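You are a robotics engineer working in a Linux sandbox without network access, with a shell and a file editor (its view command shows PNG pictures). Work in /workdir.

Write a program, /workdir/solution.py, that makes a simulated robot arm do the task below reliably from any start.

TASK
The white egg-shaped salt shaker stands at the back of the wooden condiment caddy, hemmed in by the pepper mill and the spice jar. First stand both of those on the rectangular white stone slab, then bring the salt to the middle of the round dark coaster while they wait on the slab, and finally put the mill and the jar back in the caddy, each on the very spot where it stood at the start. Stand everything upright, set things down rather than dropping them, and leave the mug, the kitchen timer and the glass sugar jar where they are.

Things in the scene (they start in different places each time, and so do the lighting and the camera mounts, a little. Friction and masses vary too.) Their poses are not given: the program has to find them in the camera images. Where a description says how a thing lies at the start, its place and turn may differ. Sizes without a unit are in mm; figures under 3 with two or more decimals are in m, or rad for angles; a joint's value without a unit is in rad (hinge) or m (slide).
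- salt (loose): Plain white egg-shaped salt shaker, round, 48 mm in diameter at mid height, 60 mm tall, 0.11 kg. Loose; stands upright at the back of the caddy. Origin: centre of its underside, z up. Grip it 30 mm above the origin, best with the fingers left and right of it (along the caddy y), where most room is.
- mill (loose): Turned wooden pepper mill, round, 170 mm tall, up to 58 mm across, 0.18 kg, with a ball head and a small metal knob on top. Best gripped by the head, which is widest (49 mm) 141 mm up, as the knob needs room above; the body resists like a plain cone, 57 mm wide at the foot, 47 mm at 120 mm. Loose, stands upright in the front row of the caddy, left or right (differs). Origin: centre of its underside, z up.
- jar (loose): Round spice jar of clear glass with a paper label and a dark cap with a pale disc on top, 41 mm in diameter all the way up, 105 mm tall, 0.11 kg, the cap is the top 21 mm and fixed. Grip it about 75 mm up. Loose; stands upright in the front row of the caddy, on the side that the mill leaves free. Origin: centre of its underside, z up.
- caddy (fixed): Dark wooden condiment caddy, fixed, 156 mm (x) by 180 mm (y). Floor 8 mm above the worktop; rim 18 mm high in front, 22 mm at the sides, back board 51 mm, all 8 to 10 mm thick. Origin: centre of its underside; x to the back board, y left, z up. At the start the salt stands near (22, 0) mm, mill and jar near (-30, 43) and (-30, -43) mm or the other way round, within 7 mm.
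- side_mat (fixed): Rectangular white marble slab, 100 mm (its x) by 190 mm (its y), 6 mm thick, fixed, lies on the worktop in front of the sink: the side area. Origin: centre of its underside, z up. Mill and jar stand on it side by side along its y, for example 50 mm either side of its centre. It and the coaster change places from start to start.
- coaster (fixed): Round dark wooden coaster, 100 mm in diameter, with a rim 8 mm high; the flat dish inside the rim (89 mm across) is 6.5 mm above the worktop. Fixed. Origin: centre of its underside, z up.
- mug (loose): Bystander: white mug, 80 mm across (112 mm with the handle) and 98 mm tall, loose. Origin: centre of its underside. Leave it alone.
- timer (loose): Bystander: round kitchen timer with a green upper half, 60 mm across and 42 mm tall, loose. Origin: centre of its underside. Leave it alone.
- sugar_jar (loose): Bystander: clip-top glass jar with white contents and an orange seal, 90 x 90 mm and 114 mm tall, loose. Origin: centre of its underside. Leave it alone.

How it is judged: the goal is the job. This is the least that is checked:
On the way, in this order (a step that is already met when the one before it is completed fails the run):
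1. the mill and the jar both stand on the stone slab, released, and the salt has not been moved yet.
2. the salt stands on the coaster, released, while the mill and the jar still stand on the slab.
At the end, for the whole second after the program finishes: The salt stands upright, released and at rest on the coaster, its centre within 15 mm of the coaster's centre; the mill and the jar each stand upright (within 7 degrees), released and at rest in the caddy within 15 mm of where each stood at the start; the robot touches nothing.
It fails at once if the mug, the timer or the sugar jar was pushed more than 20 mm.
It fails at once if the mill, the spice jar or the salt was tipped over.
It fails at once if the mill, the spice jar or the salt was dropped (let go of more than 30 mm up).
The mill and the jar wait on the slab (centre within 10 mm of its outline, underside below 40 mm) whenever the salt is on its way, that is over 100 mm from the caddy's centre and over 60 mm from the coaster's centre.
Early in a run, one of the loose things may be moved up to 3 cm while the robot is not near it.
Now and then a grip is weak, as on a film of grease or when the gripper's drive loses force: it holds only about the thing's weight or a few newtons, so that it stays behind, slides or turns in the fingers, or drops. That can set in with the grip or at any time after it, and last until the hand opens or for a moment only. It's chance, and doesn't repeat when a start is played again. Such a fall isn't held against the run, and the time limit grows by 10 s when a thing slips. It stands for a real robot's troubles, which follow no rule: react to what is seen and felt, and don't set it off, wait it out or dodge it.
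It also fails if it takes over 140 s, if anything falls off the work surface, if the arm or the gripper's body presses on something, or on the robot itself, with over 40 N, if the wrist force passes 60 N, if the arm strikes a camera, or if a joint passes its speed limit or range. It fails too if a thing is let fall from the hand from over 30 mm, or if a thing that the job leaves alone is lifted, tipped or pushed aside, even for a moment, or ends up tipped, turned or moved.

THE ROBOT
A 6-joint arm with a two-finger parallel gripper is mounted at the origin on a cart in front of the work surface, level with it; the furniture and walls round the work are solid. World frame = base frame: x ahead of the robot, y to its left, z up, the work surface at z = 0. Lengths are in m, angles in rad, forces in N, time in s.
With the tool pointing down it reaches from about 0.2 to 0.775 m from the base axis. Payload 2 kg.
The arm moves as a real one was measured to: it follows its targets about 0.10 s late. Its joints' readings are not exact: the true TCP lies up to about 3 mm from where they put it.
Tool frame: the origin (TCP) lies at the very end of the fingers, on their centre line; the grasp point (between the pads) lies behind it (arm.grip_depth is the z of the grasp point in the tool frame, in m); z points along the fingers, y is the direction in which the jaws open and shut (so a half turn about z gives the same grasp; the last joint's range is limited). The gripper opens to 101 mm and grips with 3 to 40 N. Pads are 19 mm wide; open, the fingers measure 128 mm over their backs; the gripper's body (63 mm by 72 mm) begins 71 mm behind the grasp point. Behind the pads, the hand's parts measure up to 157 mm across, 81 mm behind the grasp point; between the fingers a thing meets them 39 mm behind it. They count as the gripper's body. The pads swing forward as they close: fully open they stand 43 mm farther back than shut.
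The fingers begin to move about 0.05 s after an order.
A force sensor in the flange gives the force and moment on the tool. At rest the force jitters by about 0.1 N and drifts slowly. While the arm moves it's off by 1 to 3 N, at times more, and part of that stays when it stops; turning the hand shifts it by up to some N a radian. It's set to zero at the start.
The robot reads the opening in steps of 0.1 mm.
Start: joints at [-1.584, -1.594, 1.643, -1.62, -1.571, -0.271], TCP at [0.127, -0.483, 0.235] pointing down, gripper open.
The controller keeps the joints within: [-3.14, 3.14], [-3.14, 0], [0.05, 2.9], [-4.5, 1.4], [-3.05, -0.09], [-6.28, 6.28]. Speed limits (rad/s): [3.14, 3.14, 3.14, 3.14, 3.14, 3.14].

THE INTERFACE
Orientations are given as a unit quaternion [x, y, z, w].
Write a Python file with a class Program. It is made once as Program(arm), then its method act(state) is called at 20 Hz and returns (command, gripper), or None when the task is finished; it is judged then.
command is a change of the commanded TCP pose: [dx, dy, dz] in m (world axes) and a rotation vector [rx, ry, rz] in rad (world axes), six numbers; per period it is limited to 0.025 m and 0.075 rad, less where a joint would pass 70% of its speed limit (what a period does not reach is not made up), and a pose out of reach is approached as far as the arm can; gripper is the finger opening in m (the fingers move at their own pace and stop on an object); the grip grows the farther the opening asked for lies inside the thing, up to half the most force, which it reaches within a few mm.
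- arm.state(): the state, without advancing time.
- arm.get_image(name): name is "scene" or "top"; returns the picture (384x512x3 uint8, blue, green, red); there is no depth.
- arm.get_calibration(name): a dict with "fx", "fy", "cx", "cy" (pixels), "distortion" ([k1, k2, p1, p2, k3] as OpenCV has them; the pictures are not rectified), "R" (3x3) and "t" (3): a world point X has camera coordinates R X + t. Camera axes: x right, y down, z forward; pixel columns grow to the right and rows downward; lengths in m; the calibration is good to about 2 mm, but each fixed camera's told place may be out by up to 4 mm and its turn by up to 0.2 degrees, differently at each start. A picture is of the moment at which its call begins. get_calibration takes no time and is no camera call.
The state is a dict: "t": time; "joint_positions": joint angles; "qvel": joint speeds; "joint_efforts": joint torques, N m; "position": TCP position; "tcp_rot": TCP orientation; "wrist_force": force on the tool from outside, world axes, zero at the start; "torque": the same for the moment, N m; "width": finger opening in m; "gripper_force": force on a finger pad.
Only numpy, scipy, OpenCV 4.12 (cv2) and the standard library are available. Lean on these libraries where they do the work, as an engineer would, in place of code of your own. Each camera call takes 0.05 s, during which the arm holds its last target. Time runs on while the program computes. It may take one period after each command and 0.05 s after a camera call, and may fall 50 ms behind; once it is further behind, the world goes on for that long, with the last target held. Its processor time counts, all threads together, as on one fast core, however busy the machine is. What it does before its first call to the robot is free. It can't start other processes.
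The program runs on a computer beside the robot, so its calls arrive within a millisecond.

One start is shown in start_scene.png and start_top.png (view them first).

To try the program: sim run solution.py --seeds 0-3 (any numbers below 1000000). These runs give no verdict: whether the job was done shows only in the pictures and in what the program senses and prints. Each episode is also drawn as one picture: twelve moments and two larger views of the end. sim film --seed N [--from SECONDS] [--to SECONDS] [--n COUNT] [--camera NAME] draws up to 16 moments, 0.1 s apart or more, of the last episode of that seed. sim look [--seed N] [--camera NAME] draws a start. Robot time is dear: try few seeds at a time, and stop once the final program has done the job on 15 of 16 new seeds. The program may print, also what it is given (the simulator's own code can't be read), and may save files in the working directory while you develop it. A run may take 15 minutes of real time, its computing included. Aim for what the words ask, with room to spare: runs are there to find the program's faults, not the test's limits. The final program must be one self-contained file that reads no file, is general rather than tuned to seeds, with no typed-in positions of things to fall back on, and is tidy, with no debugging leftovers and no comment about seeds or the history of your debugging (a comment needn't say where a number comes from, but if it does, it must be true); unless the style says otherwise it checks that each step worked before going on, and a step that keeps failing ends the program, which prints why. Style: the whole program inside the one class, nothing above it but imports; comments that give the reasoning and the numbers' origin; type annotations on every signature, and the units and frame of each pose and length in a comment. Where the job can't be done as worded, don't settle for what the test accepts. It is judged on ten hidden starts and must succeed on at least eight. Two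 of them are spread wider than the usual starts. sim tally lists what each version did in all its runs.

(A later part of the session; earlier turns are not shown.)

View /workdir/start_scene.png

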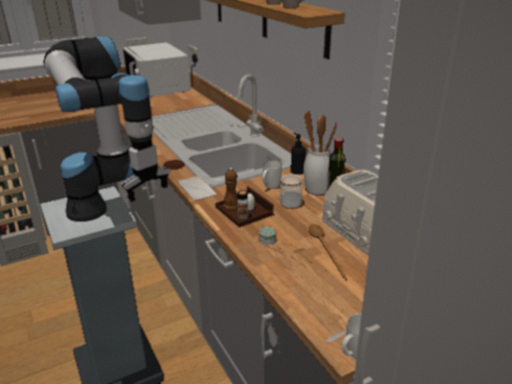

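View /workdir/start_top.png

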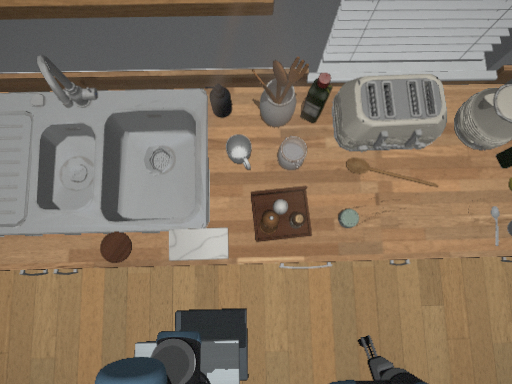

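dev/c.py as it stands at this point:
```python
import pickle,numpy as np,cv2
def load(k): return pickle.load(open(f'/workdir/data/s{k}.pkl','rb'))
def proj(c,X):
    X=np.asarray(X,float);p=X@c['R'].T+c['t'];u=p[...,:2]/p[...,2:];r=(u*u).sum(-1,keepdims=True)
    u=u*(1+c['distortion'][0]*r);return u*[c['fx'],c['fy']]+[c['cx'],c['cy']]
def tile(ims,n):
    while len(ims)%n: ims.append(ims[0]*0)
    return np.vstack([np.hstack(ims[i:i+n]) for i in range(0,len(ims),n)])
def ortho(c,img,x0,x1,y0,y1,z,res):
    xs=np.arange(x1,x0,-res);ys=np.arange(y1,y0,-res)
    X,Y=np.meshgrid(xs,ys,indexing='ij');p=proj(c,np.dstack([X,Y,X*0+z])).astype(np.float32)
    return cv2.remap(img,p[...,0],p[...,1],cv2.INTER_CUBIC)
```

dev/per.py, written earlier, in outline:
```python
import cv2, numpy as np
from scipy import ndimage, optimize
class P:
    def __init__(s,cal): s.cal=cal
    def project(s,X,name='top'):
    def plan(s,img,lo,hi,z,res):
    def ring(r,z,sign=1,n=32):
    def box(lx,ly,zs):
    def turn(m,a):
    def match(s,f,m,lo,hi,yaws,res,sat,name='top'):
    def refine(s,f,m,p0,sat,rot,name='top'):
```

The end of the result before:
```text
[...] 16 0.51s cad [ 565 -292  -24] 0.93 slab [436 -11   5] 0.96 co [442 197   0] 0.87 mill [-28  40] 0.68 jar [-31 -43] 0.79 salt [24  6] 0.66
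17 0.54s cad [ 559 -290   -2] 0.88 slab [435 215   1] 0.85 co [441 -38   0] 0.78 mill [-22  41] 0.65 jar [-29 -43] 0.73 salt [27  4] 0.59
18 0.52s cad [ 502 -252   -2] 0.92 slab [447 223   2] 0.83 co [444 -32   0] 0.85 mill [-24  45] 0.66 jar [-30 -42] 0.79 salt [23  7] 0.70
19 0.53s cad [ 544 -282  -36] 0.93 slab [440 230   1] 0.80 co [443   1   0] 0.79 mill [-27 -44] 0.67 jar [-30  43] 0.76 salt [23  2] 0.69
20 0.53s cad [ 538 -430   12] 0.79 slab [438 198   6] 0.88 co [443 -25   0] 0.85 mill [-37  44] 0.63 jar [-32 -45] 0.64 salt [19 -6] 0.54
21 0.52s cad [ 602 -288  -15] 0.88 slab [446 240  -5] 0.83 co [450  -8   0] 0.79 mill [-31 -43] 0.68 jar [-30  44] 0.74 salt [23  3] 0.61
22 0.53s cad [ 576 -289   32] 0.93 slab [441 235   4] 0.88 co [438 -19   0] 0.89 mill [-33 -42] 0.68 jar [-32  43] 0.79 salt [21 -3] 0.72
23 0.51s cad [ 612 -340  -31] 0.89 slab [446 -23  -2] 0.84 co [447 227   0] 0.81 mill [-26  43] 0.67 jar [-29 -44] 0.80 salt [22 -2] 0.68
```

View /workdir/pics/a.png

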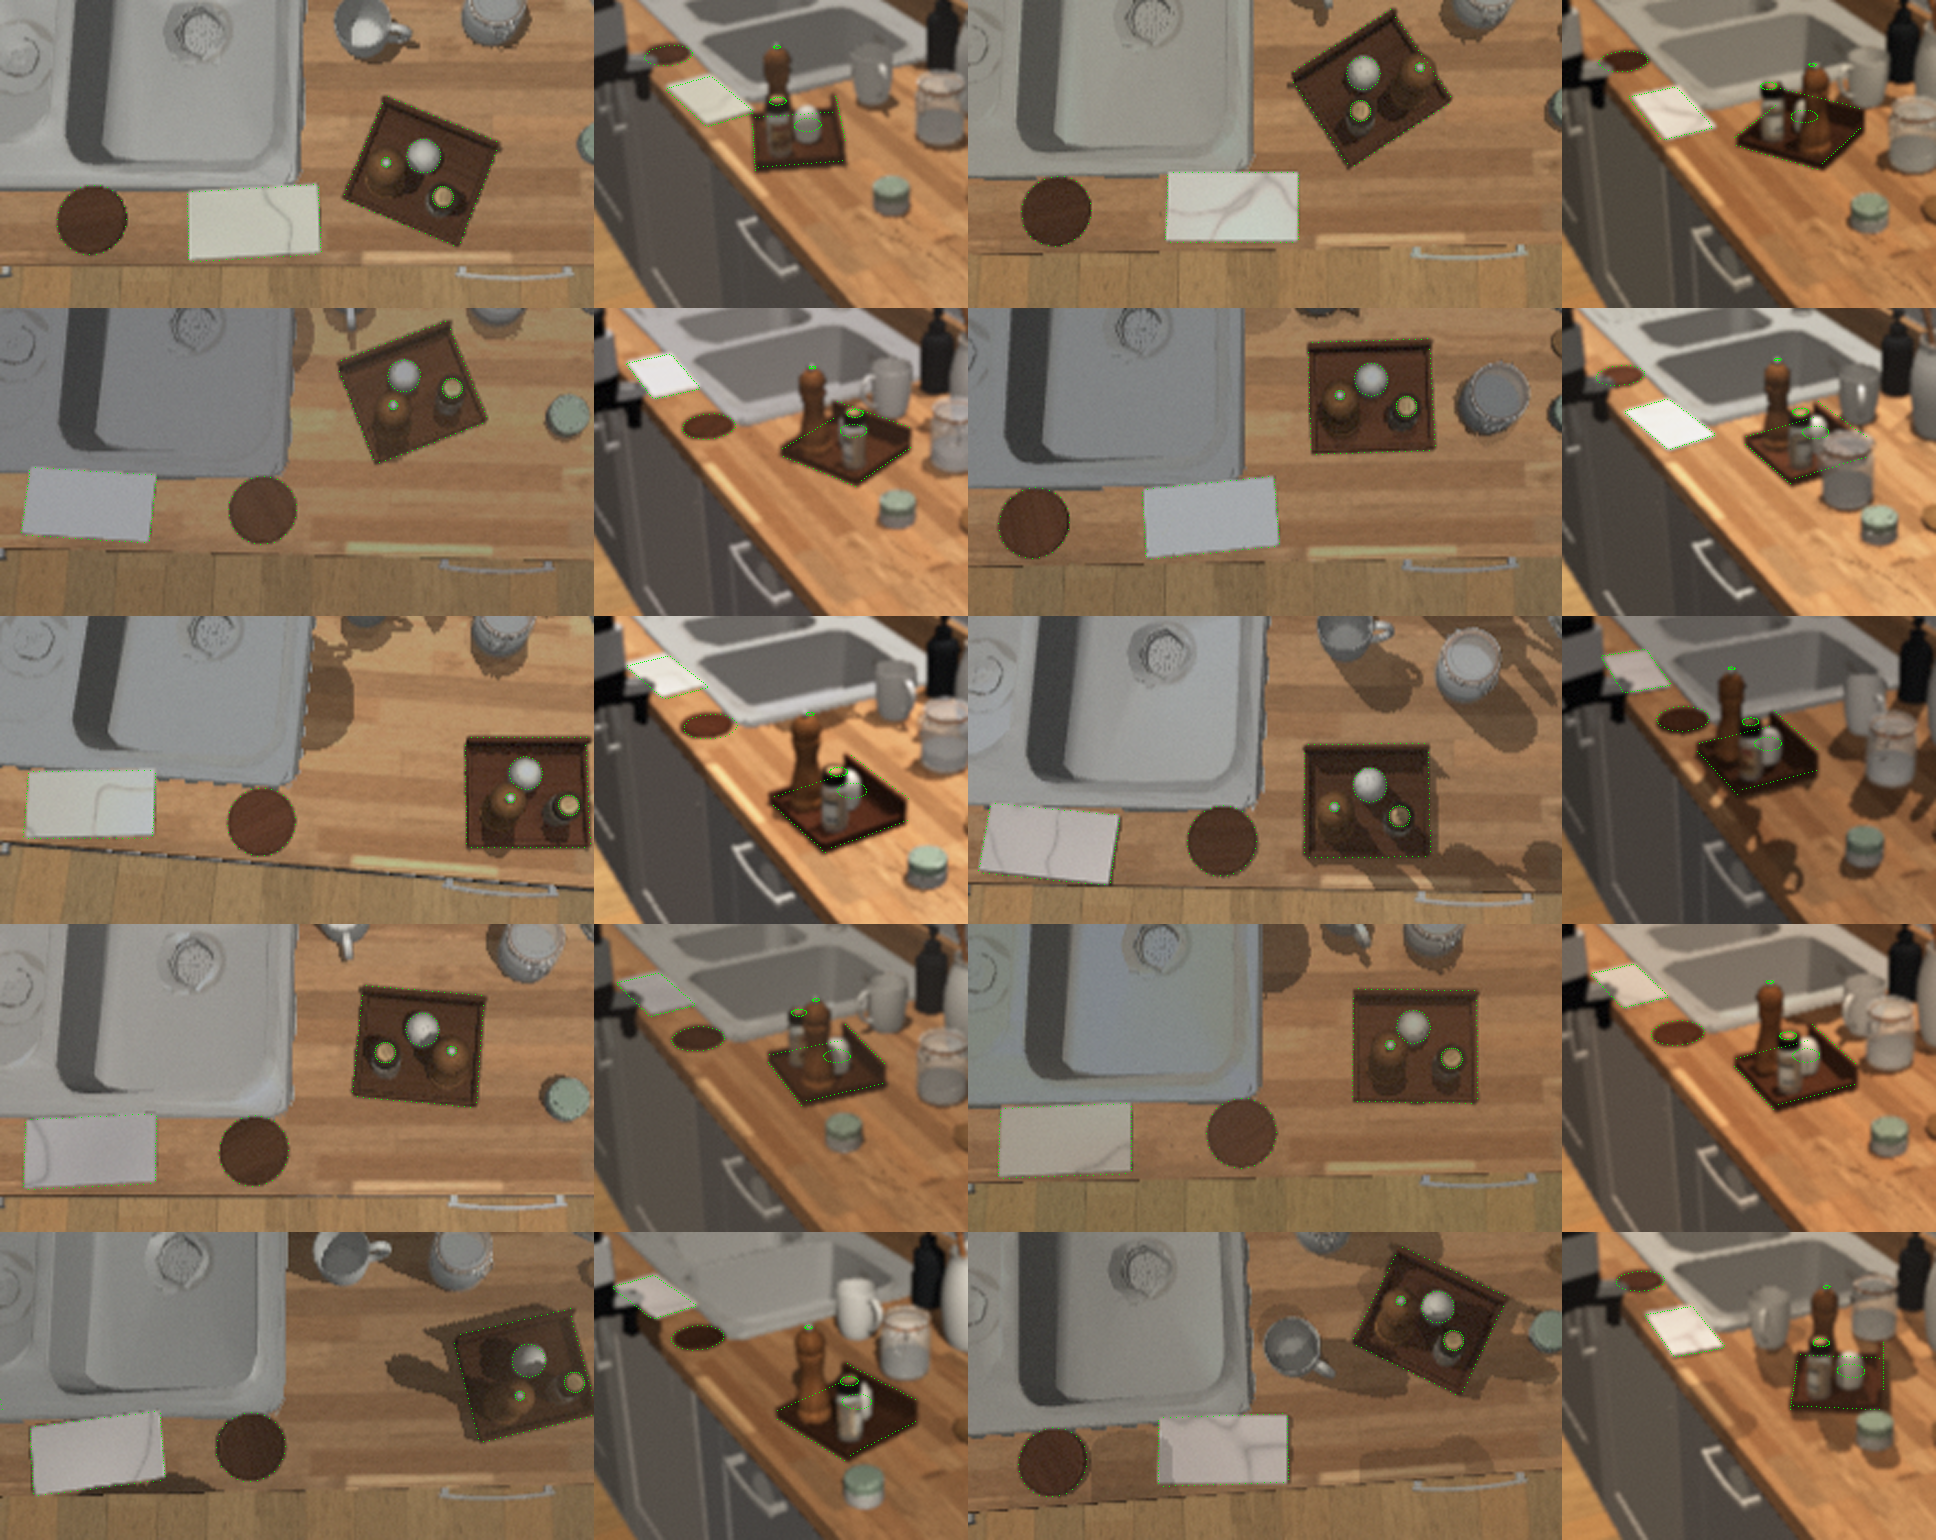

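```bash
cd /workdir/dev; cat > t2.py <<'E'
from c import *
from per import P
E=[]
for k in range(24):
    d=load(k);p=P(d['cal']);F={}
    for n in('top','scene'):
        im=np.mean(d['img'][n],0).astype(np.float32);L=np.log(im+8);B,G,R=L.transpose(2,0,1);F[n]=np.ascontiguousarray(2*(R-G)-G)
    m=p.ring(.05,.005);a,_=p.match(F['top'],m,(.3,-.65),(.8,.6),[0],.004,.5)
    b,s=p.refine(F['scene'],m,a,.5,False,'scene')
    cs=-d['cal']['scene']['R'].T@d['cal']['scene']['t'];v=a[:2]-cs[:2];v/=np.linalg.norm(v)
    e=(b-a)[:2]*1000;E.append([e@[v[1],-v[0]],e@v]);print(k,np.round(E[-1],1),round(s,2))
print(np.mean(E,0),np.std(E,0))
E
python3 t2.py
cat > probe_body.py <<'E'
from scipy.spatial.transform import Rotation as Rot
import pickle
class Program:
    def __init__(s,arm):
        s.arm=arm;s.p=P({n:arm.get_calibration(n) for n in('top','scene')});s.g=s.run();s.log=[];s.ims={};s.w=.1;s.tag=''
    def act(s,st):
        s.st=st;s.log.append((s.tag,st,getattr(s,'pos',st['position']).copy()))
        r=next(s.g,None)
        if r is None: pickle.dump((s.log,s.ims,s.p.cal),open('/workdir/data/probe.pkl','wb'))
        return r
    def step(s,p,y):
        c=np.r_[p-s.pos,0,0,y-s.yaw];s.pos=np.array(p);s.yaw=y;yield c,s.w
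    def wait(s,t):
        for _ in range(int(t*20)): yield from s.step(s.pos,s.yaw)
    def move(s,p,y=None,v=.2):
        y=s.yaw if y is None else y;p0,y0=s.pos.copy(),s.yaw;p=np.array(p)
        n=int(20*max(np.linalg.norm(p-p0)/v,abs(y-y0)/.7,.5))
        for i in range(1,n+1):
            u=i/n;u=u**3*(10-15*u+6*u*u);yield from s.step(p0+(p-p0)*u,y0+(y-y0)*u)
    def touch(s,v,zmin):
        yield from s.wait(.4);f0=s.st['wrist_force'][2]
        while s.pos[2]>zmin and s.st['wrist_force'][2]-f0<3: yield from s.step(s.pos-[0,0,v/20],s.yaw)
        z=s.st['position'][2];yield from s.wait(.4);print(s.tag,'touch',z,s.pos[2],s.st['position'][2],s.st['wrist_force'][2]-f0,s.st['width'])
    def snap(s,n): s.ims[n]=(s.st,{c:s.arm.get_image(c) for c in('top','scene')})
    def run(s):
        p=s.p;s.pos=s.st['position'].copy();Y=Rot.from_quat(s.st['tcp_rot']).as_matrix()[:,1];s.yaw=np.arctan2(Y[1],Y[0]);print('yaw',s.yaw)
        L=np.log(s.arm.get_image('top').astype(np.float32)+8);B,G,R=L.transpose(2,0,1);dark=np.ascontiguousarray(2*(R-G)-G);white=np.ascontiguousarray(1.5*B-R)
        lo,hi=(.3,-.65),(.8,.6);yaws=np.radians(np.arange(-75,76,4))
        cad,_=p.match(dark,p.box(.156,.18,(.004,.015,.051)),lo,hi,yaws,.004,.3);sl,_=p.match(white,p.box(.1,.19,(.004,)*3),lo,hi,yaws,.004,.2)
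        m,_=p.match(B.copy(),p.ring(.006,.176,n=16),cad[:2]-.1,cad[:2]+.1,[0],.0015,1.)
        Y0=np.pi*round(s.yaw/np.pi)
        yield from s.move([*sl[:2],.25],Y0+sl[2]);
        for w in(0,.045,.07):
            s.w=w;s.tag='w%g'%w
            sb=.055*(1-np.sqrt(1-((w/2+.0032)/.055)**2))
            yield from s.move([*sl[:2],.04]);yield from s.wait(.5);yield from s.touch(.015,-.03);s.snap(s.tag);yield from s.move([*sl[:2],.04])
        s.tag='go';s.w=.08
        yield from s.move([*sl[:2],.22]);s.snap('over slab');yield from s.move([*m[:2],.22],Y0+cad[2])
        s.tag='down';yield from s.move([*m[:2],.008+.141-.015-.003],v=.08);yield from s.wait(.4);s.snap('open')
        s.tag='close';s.w=.03;yield from s.wait(1.5);s.snap('closed')
        s.tag='lift';yield from s.move(s.pos+[0,0,.04],v=.06);yield from s.wait(.6)
        s.tag='carry';yield from s.move([*sl[:2],s.pos[2]],Y0+sl[2],v=.12);s.tag='place';yield from s.touch(.02,.11)
        s.tag='open';s.w=.08;yield from s.wait(1);yield from s.move(s.pos+[0,0,.1]);yield from s.move([.35,-.3,.25]);yield from s.wait(.4);s.snap('end')
        B=np.log(s.ims['end'][1]['top'][...,0].astype(np.float32)+8)
        print(sl,p.match(B.copy(),p.ring(.006,.174,n=16),sl[:2]-.1,sl[:2]+.1,[0],.0015,1.))
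E
cat per.py probe_body.py > probe.py; cd ..; time sim run dev/probe.py --seeds 0
```

```text
0 [-0.7 14. ] 0.44
1 [6.1 5.9] 0.59
2 [-6.   8.1] 0.59
3 [ 2.3 -6.1] 0.54
4 [-4.4 -2.8] 0.61
5 [-0.8 -4.5] 0.75
6 [-1.1  4.4] 0.7
7 [ 1.6 -1.2] 0.41
8 [ 4.6 -0. ] 0.68
9 [-7.5  9.4] 0.76
10 [ 4.5 12.7] 0.39
11 [-0.4 -6.2] 0.71
12 [ 4.3 -9.7] 0.44
13 [-0.   1.6] 0.53
14 [-0.4  3.7] 0.57
15 [6.5 2.8] 0.75
16 [ 7.4 13.4] 0.55
17 [ 0.9 -0.7] 0.7
18 [ 5.4 -4.6] 0.69
19 [ -6.5 -17.8] 0.73
20 [3.6 2.9] 0.68
21 [-1.8 13.4] 0.75
22 [-1.1 -5. ] 0.67
23 [1.4 8.9] 0.5
[0.74717266 1.77795359] [4.06073536 7.96571848]
seed 0: ran (35.72 s, 0.42 s of it while the program computed)
  peaks (forces smoothed over 0.04 s; joint_speed as a share of its limit): {'wrist_N': 51.05, 'joint_speed': 0.36}
  printed:
    yaw -2.883788326773718
    w0 touch 0.004850991983903931 0.003249999999999981 0.004747511345287817 46.75852801105092 0.000336
    w0.045 touch -0.0013388458436381888 -0.002750000000000026 -0.001568537418579423 38.459223310219954 0.045472
    w0.07 touch -0.01034537343616428 -0.011750000000000028 -0.01070669990762191 35.6419978789052 0.070448
    place touch 0.12926261394662336 0.12699999999999997 0.12895643393635908 35.834567748054 0.047264
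    [ 0.44492382 -0.00183509  0.05866246] (array([ 0.44713224, -0.00237338,  0.        ]), np.float64(0.6956548690795898))
seed 0 drawn, picture: /workdir/pics/film_25_0.png
1 run

real	0m35.034s
user	0m0.030s
sys	0m0.004s
```

```bash
cd /workdir/dev; python3 -c "import matplotlib; print(matplotlib.__version__)"; python3 - <<'E'
from c import *
np.set_printoptions(precision=2,suppress=True,linewidth=200)
log,ims,cal=pickle.load(open('../data/probe.pkl','rb'))
for i,(tag,s,p) in enumerate(log):
    if (tag in('close','lift') and i%2==0) or (tag in('carry','down') and i%5==0) or (tag in('place','w0') and (abs(s['wrist_force'][2])>3 or i%6==0)) or (tag=='open' and i%3==0 and s['t']<32):
        print(tag,'%.2f'%s['t'],p*1000,(s['position']-p)*1000,s['wrist_force'],s['torque']*100,'%.1f %.1f'%(s['width']*1000,s['gripper_force']))
T=[]
for n,(s,im) in ims.items():
    u,v=proj(cal['scene'],s['position']).astype(int)
    T.append(np.vstack([cv2.resize(im['scene'][v-80:v+48,u-48:u+48],None,fx=4,fy=4,interpolation=cv2.INTER_CUBIC),im['top'][:,40:424]]))
cv2.imwrite('../pics/a.png',tile(T,4))
E
```

View /workdir/pics/a.png

```text
w0 3.47 [444.92  -1.84 244.41] [ 0.08 -0.04  4.57] [-0.28  0.37  0.83] [ 0.48  0.55 -0.28] 93.2 0.0
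w0 3.77 [444.92  -1.84 164.56] [ 0.71 -0.22 32.52] [ 0.92 -1.11  1.55] [-3.26 -1.04 -0.06] 53.1 0.0
w0 4.07 [444.92  -1.84  61.74] [ 0.35 -0.1  26.42] [ 0.7  -0.62  0.24] [-0.82 -2.23 -0.36] 12.4 0.0
w0 4.37 [444.92  -1.84  40.  ] [-0.23  0.04  1.03] [-0.03 -0.27 -1.39] [-1.88  0.27 -1.2 ] -0.0 0.0
w0 4.67 [444.92  -1.84  40.  ] [ 0. -0.  0.] [ 0.44 -0.55 -0.5 ] [-1.57 -1.08 -0.42] -0.0 0.0
w0 4.97 [444.92  -1.84  40.  ] [ 0.01 -0.01  0.01] [ 0.56 -0.23 -0.1 ] [-1.37 -0.78 -0.21] -0.0 0.0
w0 5.27 [444.92  -1.84  39.25] [0.02 0.   0.71] [ 0.65 -0.48  0.01] [-1.28 -0.47 -0.88] -0.0 0.0
w0 5.57 [444.92  -1.84  34.75] [ 0.01 -0.01  1.4 ] [ 0.51 -0.58 -0.05] [-1.87 -1.53 -0.28] -0.0 0.0
w0 5.87 [444.92  -1.84  30.25] [0.01 0.   1.4 ] [1.09 0.06 0.15] [ 0.75 -3.96  0.73] -0.0 0.0
w0 6.17 [444.92  -1.84  25.75] [0.  0.  1.4] [ 0.6   0.24 -0.03] [ 0.39 -3.49  0.28] -0.0 0.0
w0 6.47 [444.92  -1.84  21.25] [0.   0.01 1.4 ] [ 0.36 -0.06  0.29] [ 0.01 -2.79  0.31] -0.0 0.0
w0 6.77 [444.92  -1.84  16.75] [ 0.01 -0.01  1.41] [ 0.39 -0.08 -0.44] [ 0.16 -0.61  0.32] -0.0 0.0
w0 7.07 [444.92  -1.84  12.25] [ 0.01 -0.    1.4 ] [ 0.22 -0.09 -0.13] [-0.15 -0.36  0.07] -0.0 0.0
w0 7.37 [444.92  -1.84   7.75] [0.01 0.01 1.4 ] [ 0.8  -0.05 -0.22] [-1.42 -2.29  0.07] -0.0 0.0
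w0 7.67 [444.92  -1.84   3.25] [ 0.16 -0.04  1.6 ] [-7.95  3.33 26.15] [ 92.39 303.85  -0.68] 0.1 13.8
w0 7.72 [444.92  -1.84   3.25] [ 0.36 -0.05  1.5 ] [-15.18   5.66  43.37] [176.72 570.29  -1.93] 0.2 21.9
w0 7.77 [444.92  -1.84   3.25] [ 0.46 -0.05  1.48] [-17.2    6.03  46.81] [192.6  636.12  -1.3 ] 0.2 23.6
w0 7.82 [444.92  -1.84   3.25] [ 0.51 -0.05  1.49] [-17.56   6.33  47.03] [192.26 646.51  -2.04] 0.3 23.7
w0 7.87 [444.92  -1.84   3.25] [ 0.53 -0.05  1.5 ] [-17.6    5.99  46.85] [192.31 647.18  -1.35] 0.3 23.6
w0 7.92 [444.92  -1.84   3.25] [ 0.54 -0.05  1.5 ] [-17.64   6.39  46.69] [192.33 645.97  -1.49] 0.3 23.5
w0 7.97 [444.92  -1.84   3.25] [ 0.54 -0.05  1.5 ] [-17.61   5.94  46.53] [191.77 646.6   -1.75] 0.3 23.5
w0 8.02 [444.92  -1.84   3.25] [ 0.55 -0.05  1.51] [-17.48   5.85  46.83] [192.04 645.85  -2.01] 0.3 23.5
w0 8.07 [444.92  -1.84   3.25] [ 0.54 -0.04  1.5 ] [-17.57   5.99  46.67] [191.45 645.77  -2.11] 0.3 23.5
w0 8.22 [444.92  -1.84   3.56] [ 0.52 -0.05  1.2 ] [-17.03   5.79  45.22] [186.08 624.56  -0.96] 0.3 22.7
w0 8.27 [444.92  -1.84   5.38] [ 0.46 -0.02 -0.53] [-11.77   4.61  30.84] [135.12 445.67  -1.08] 0.3 15.6
w0 8.37 [444.92  -1.84  14.92] [-0.13  0.06 -7.83] [ 0.77 -0.9  -1.62] [-2.23 -2.19 -0.67] 0.0 0.0
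w0 8.67 [444.92  -1.84  40.  ] [ 0.3  -0.07 -2.78] [ 0.29 -0.46 -0.17] [-0.07  0.67  0.37] -0.0 0.0
down 21.87 [ 509.37 -193.84  219.42] [-0.15  0.27  0.39] [ 2.86 -1.53  0.7 ] [-8.25 -9.46  0.1 ] 80.0 0.0
down 22.12 [ 509.37 -193.84  203.27] [ 0.12 -0.09  8.45] [ 3.13 -1.72  0.27] [-4.6  -9.42  0.27] 80.0 0.0
down 22.37 [ 509.37 -193.84  167.96] [ 0.12 -0.08 13.91] [2.52 0.33 0.06] [-2.53 -8.38  1.42] 80.0 0.0
down 22.62 [ 509.37 -193.84  138.21] [-0.02  0.02  9.17] [ 1.7  -1.59 -0.22] [-5.03 -8.57  0.37] 80.0 0.0
down 22.87 [ 509.37 -193.84  131.  ] [-0.07  0.03  0.9 ] [ 3.17 -0.37 -0.17] [-3.4  -8.43  0.47] 80.0 0.0
down 23.12 [ 509.37 -193.84  131.  ] [-0.01 -0.   -0.  ] [ 2.84 -1.66  0.29] [-6.14 -8.78  0.3 ] 80.0 0.0
close 23.47 [ 509.37 -193.84  131.  ] [0.01 0.01 0.01] [ 2.65 -1.83 -0.09] [ -7.29 -10.5    0.36] 74.9 0.0
close 23.57 [ 509.37 -193.84  131.  ] [-0.   -0.   -0.01] [ 2.85 -1.69  0.04] [ -7.29 -10.12   0.44] 62.3 0.0
close 23.67 [ 509.37 -193.84  131.  ] [-0.02  0.    0.01] [ 2.07 -1.7   0.29] [-4.16  1.48  0.02] 49.6 0.2
close 23.77 [ 509.37 -193.84  131.  ] [ 0.1  -0.13  0.39] [ 0.97 -1.31  5.87] [15.05 49.03 -0.41] 47.4 18.1
close 23.87 [ 509.37 -193.84  131.  ] [ 0.11 -0.12  0.42] [ 0.82 -1.06  5.73] [14.12 47.35 -0.12] 47.4 18.1
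close 23.97 [ 509.37 -193.84  131.  ] [ 0.11 -0.12  0.42] [ 0.94 -1.16  5.77] [14.03 47.24 -0.04] 47.4 18.1
close 24.07 [ 509.37 -193.84  131.  ] [ 0.11 -0.13  0.41] [ 0.86 -1.23  5.89] [13.91 46.91 -0.15] 47.4 18.1
close 24.17 [ 509.37 -193.84  131.  ] [ 0.11 -0.13  0.42] [ 0.98 -1.23  5.71] [13.21 47.48 -0.04] 47.4 18.1
close 24.27 [ 509.37 -193.84  131.  ] [ 0.11 -0.13  0.42] [ 0.91 -1.24  5.82] [13.69 47.59  0.09] 47.4 18.1
close 24.37 [ 509.37 -193.84  131.  ] [ 0.11 -0.13  0.4 ] [ 1.04 -1.04  5.71] [13.27 46.71 -0.51] 47.4 18.1
close 24.47 [ 509.37 -193.84  131.  ] [ 0.11 -0.12  0.41] [ 1.08 -1.32  5.75] [13.38 47.78 -0.09] 47.4 18.1
close 24.57 [ 509.37 -193.84  131.  ] [ 0.1  -0.13  0.41] [ 1.09 -1.28  5.61] [13.48 46.32  0.05] 47.4 18.1
close 24.67 [ 509.37 -193.84  131.  ] [ 0.1  -0.13  0.4 ] [ 0.97 -1.3   5.57] [14.4  47.25  0.47] 47.4 18.1
close 24.77 [ 509.37 -193.84  131.  ] [ 0.11 -0.13  0.39] [ 1.05 -1.45  5.7 ] [13.58 47.44  0.04] 47.4 18.1
close 24.87 [ 509.37 -193.84  131.  ] [ 0.11 -0.13  0.4 ] [ 1.07 -1.48  5.6 ] [13.42 47.35 -0.55] 47.4 18.1
lift 25.07 [ 509.37 -193.84  132.14] [ 0.06 -0.1  -0.68] [ 1.67 -1.32  3.25] [ 5.42 29.05 -0.11] 47.3 18.6
lift 25.17 [ 509.37 -193.84  137.94] [-0.21  0.14 -5.09] [ 2.68 -1.62 -3.46] [-5.08 -7.88 -0.04] 47.2 20.2
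lift 25.27 [ 509.37 -193.84  148.13] [-0.24  0.16 -9.24] [ 2.88 -2.52 -3.52] [ -6.33 -10.     0.33] 47.2 20.2
lift 25.37 [ 509.37 -193.84  159.35] [ -0.15   0.1  -10.48] [ 2.72 -2.   -2.  ] [ -8.24 -10.05   0.26] 47.2 20.2
lift 25.47 [ 509.37 -193.84  167.63] [-0.02  0.02 -8.12] [ 2.82 -1.39 -2.19] [-5.52 -9.04  0.4 ] 47.2 20.2
lift 25.57 [ 509.37 -193.84  170.84] [ 0.05 -0.01 -3.66] [ 3.15 -2.19 -2.8 ] [-7.72 -9.44  0.56] 47.2 20.2
lift 25.67 [ 509.37 -193.84  171.  ] [ 0.02 -0.01 -0.72] [ 2.81 -1.55 -2.03] [-5.73 -9.7   0.09] 47.2 20.2
lift 25.77 [ 509.37 -193.84  171.  ] [-0.07  0.05 -0.23] [ 2.78 -1.54 -1.8 ] [-5.94 -9.21  0.53] 47.2 20.2
lift 25.87 [ 509.37 -193.84  171.  ] [-0.1   0.07 -0.2 ] [ 2.44 -1.45 -1.97] [-5.33 -8.64  0.84] 47.2 20.2
lift 25.97 [ 509.37 -193.84  171.  ] [-0.11  0.08 -0.2 ] [ 2.38 -1.5  -1.77] [-5.73 -9.79  0.6 ] 47.2 20.2
lift 26.07 [ 509.37 -193.84  171.  ] [-0.1   0.08 -0.19] [ 2.66 -1.63 -1.76] [-6.72 -9.84  0.31] 47.2 20.2
lift 26.17 [ 509.37 -193.84  171.  ] [-0.09  0.07 -0.19] [ 2.4  -1.41 -1.71] [-6.26 -8.81 -0.09] 47.2 20.2
carry 26.32 [ 509.23 -193.45  171.  ] [ 0.03 -0.25 -0.2 ] [ 2.51 -1.77 -2.06] [-8.4  -8.87 -0.1 ] 47.2 20.2
carry 26.57 [ 505.01 -180.85  171.  ] [ 2.14 -6.72 -0.27] [ 2.83 -2.74 -2.6 ] [-17.82 -11.53   0.07] 47.2 20.2
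carry 26.82 [ 492.82 -144.55  171.  ] [  5.16 -15.5   -0.23] [ 1.33 -2.52 -2.04] [-17.22 -11.75  -0.88] 47.2 20.2
carry 27.07 [475.31 -92.39 171.  ] [  6.75 -19.92  -0.15] [ 3.09 -1.17 -2.66] [-6.39 -7.42  0.15] 47.2 20.2
carry 27.32 [458.45 -42.13 171.  ] [  5.93 -17.43  -0.1 ] [ 1.97  0.58 -3.12] [ 4.57 -2.52 -0.03] 47.2 20.2
carry 27.57 [447.82 -10.46 171.  ] [ 3.17 -9.44 -0.1 ] [ 0.89  0.31 -2.19] [ 8.61 -1.16  0.31] 47.2 20.2
carry 27.82 [444.94  -1.89 171.  ] [ 0.42 -1.44 -0.12] [ 0.53  0.13 -2.38] [ 5.63  1.5  -0.46] 47.2 20.2
place 28.07 [444.92  -1.84 171.  ] [-0.12  0.04 -0.16] [ 0.4  -0.31 -2.43] [-0.39 -1.16 -0.33] 47.2 20.2
place 28.37 [444.92  -1.84 169.  ] [-0.07  0.03  1.38] [ 0.3  -0.12 -1.68] [-1.29 -2.98 -0.03] 47.2 20.2
place 28.67 [444.92  -1.84 163.  ] [-0.12  0.04  1.71] [ 1.47  0.39 -2.47] [ 1.07 -4.61  1.02] 47.2 20.2
place 28.97 [444.92  -1.84 157.  ] [-0.12  0.04  1.7 ] [ 0.95 -0.01 -1.64] [-2.09 -1.96 -0.8 ] 47.2 20.2
place 29.27 [444.92  -1.84 151.  ] [-0.13  0.03  1.69] [ 0.97 -0.38 -2.32] [-1.88 -3.19  0.18] 47.2 20.2
place 29.57 [444.92  -1.84 145.  ] [-0.12  0.03  1.7 ] [ 0.13 -0.01 -2.06] [-0.47 -1.59  0.02] 47.2 20.2
place 29.62 [444.92  -1.84 144.  ] [-0.12  0.04  1.71] [ 0.24  0.37 -3.02] [-0.15 -2.63  0.23] 47.2 20.2
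place 29.67 [444.92  -1.84 143.  ] [-0.12  0.04  1.7 ] [ 1.   -0.1  -3.12] [-1.32 -3.87 -0.08] 47.2 20.2
place 29.87 [444.92  -1.84 139.  ] [-0.13  0.04  1.7 ] [ 0.41  0.22 -2.07] [ 0.31 -2.05  0.25] 47.2 20.2
place 30.17 [444.92  -1.84 133.  ] [-0.12  0.04  1.71] [ 1.42 -0.02 -2.06] [-0.19 -3.99  0.61] 47.2 20.2
place 30.47 [444.92  -1.84 127.  ] [ 0.24 -0.17  2.26] [-3.67  0.13 21.32] [  8.03 194.58  -0.55] 47.3 21.8
place 30.52 [444.92  -1.84 127.  ] [ 0.7  -0.35  2.06] [-5.66  0.38 31.21] [ 20.58 255.14  -0.68] 47.3 22.4
place 30.57 [444.92  -1.84 127.  ] [ 0.95 -0.45  1.99] [-5.94  0.17 31.25] [ 19.86 244.28  -1.14] 47.3 22.3
place 30.62 [444.92  -1.84 127.  ] [ 1.06 -0.47  1.97] [-6.05  0.77 33.25] [ 23.8 256.3  -1. ] 47.3 22.5
place 30.67 [444.92  -1.84 127.  ] [ 1.09 -0.49  1.95] [-5.97  0.6  32.87] [ 22.7  256.01  -0.89] 47.3 22.4
place 30.72 [444.92  -1.84 127.  ] [ 1.1  -0.5   1.96] [-6.27  0.94 32.87] [ 23.14 257.54  -0.44] 47.3 22.4
place 30.77 [444.92  -1.84 127.  ] [ 1.1  -0.49  1.97] [-6.17  0.51 32.88] [ 23.26 259.15  -0.64] 47.3 22.4
place 30.82 [444.92  -1.84 127.  ] [ 1.1  -0.49  1.96] [-6.2   0.56 32.82] [ 23.03 258.49  -1.05] 47.3 22.4
place 30.87 [444.92  -1.84 127.  ] [ 1.09 -0.49  1.96] [-6.04  0.68 33.18] [ 22.65 258.96  -1.27] 47.3 22.4
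open 30.92 [444.92  -1.84 127.  ] [ 1.09 -0.49  1.95] [-6.08  0.69 32.84] [ 23.23 258.33  -0.74] 47.3 22.4
open 31.07 [444.92  -1.84 127.  ] [0.01 0.   0.08] [ 1.16 -0.46  0.16] [-2.16 -2.23 -0.51] 65.0 0.0
open 31.22 [444.92  -1.84 127.  ] [ 0.01 -0.    0.01] [ 1.2  -0.47  0.09] [-2.13 -4.07 -0.04] 80.0 0.0
open 31.37 [444.92  -1.84 127.  ] [0.01 0.   0.01] [ 1.22 -0.43 -0.11] [-2.01 -3.28 -0.63] 80.0 0.0
open 31.52 [444.92  -1.84 127.  ] [ 0.01 -0.01  0.01] [ 1.28 -0.53 -0.25] [-2.29 -3.15 -0.21] 80.0 0.0
open 31.67 [444.92  -1.84 127.  ] [-0. -0. -0.] [ 1.06 -0.45 -0.27] [-2.14 -3.79 -0.12] 80.0 0.0
open 31.82 [444.92  -1.84 127.  ] [0.   0.   0.01] [ 1.41 -0.42  0.03] [-2.22 -4.02  0.52] 80.0 0.0
open 31.97 [444.92  -1.84 132.79] [-0.11  0.03 -5.24] [ 0.9  -0.46 -1.35] [-2.04 -4.23 -0.22] 80.0 0.0
Traceback (most recent call last):
  File "<string>", line 1, in <module>
    import matplotlib; print(matplotlib.__version__)
    ^^^^^^^^^^^^^^^^^
ModuleNotFoundError: No module named 'matplotlib'
```

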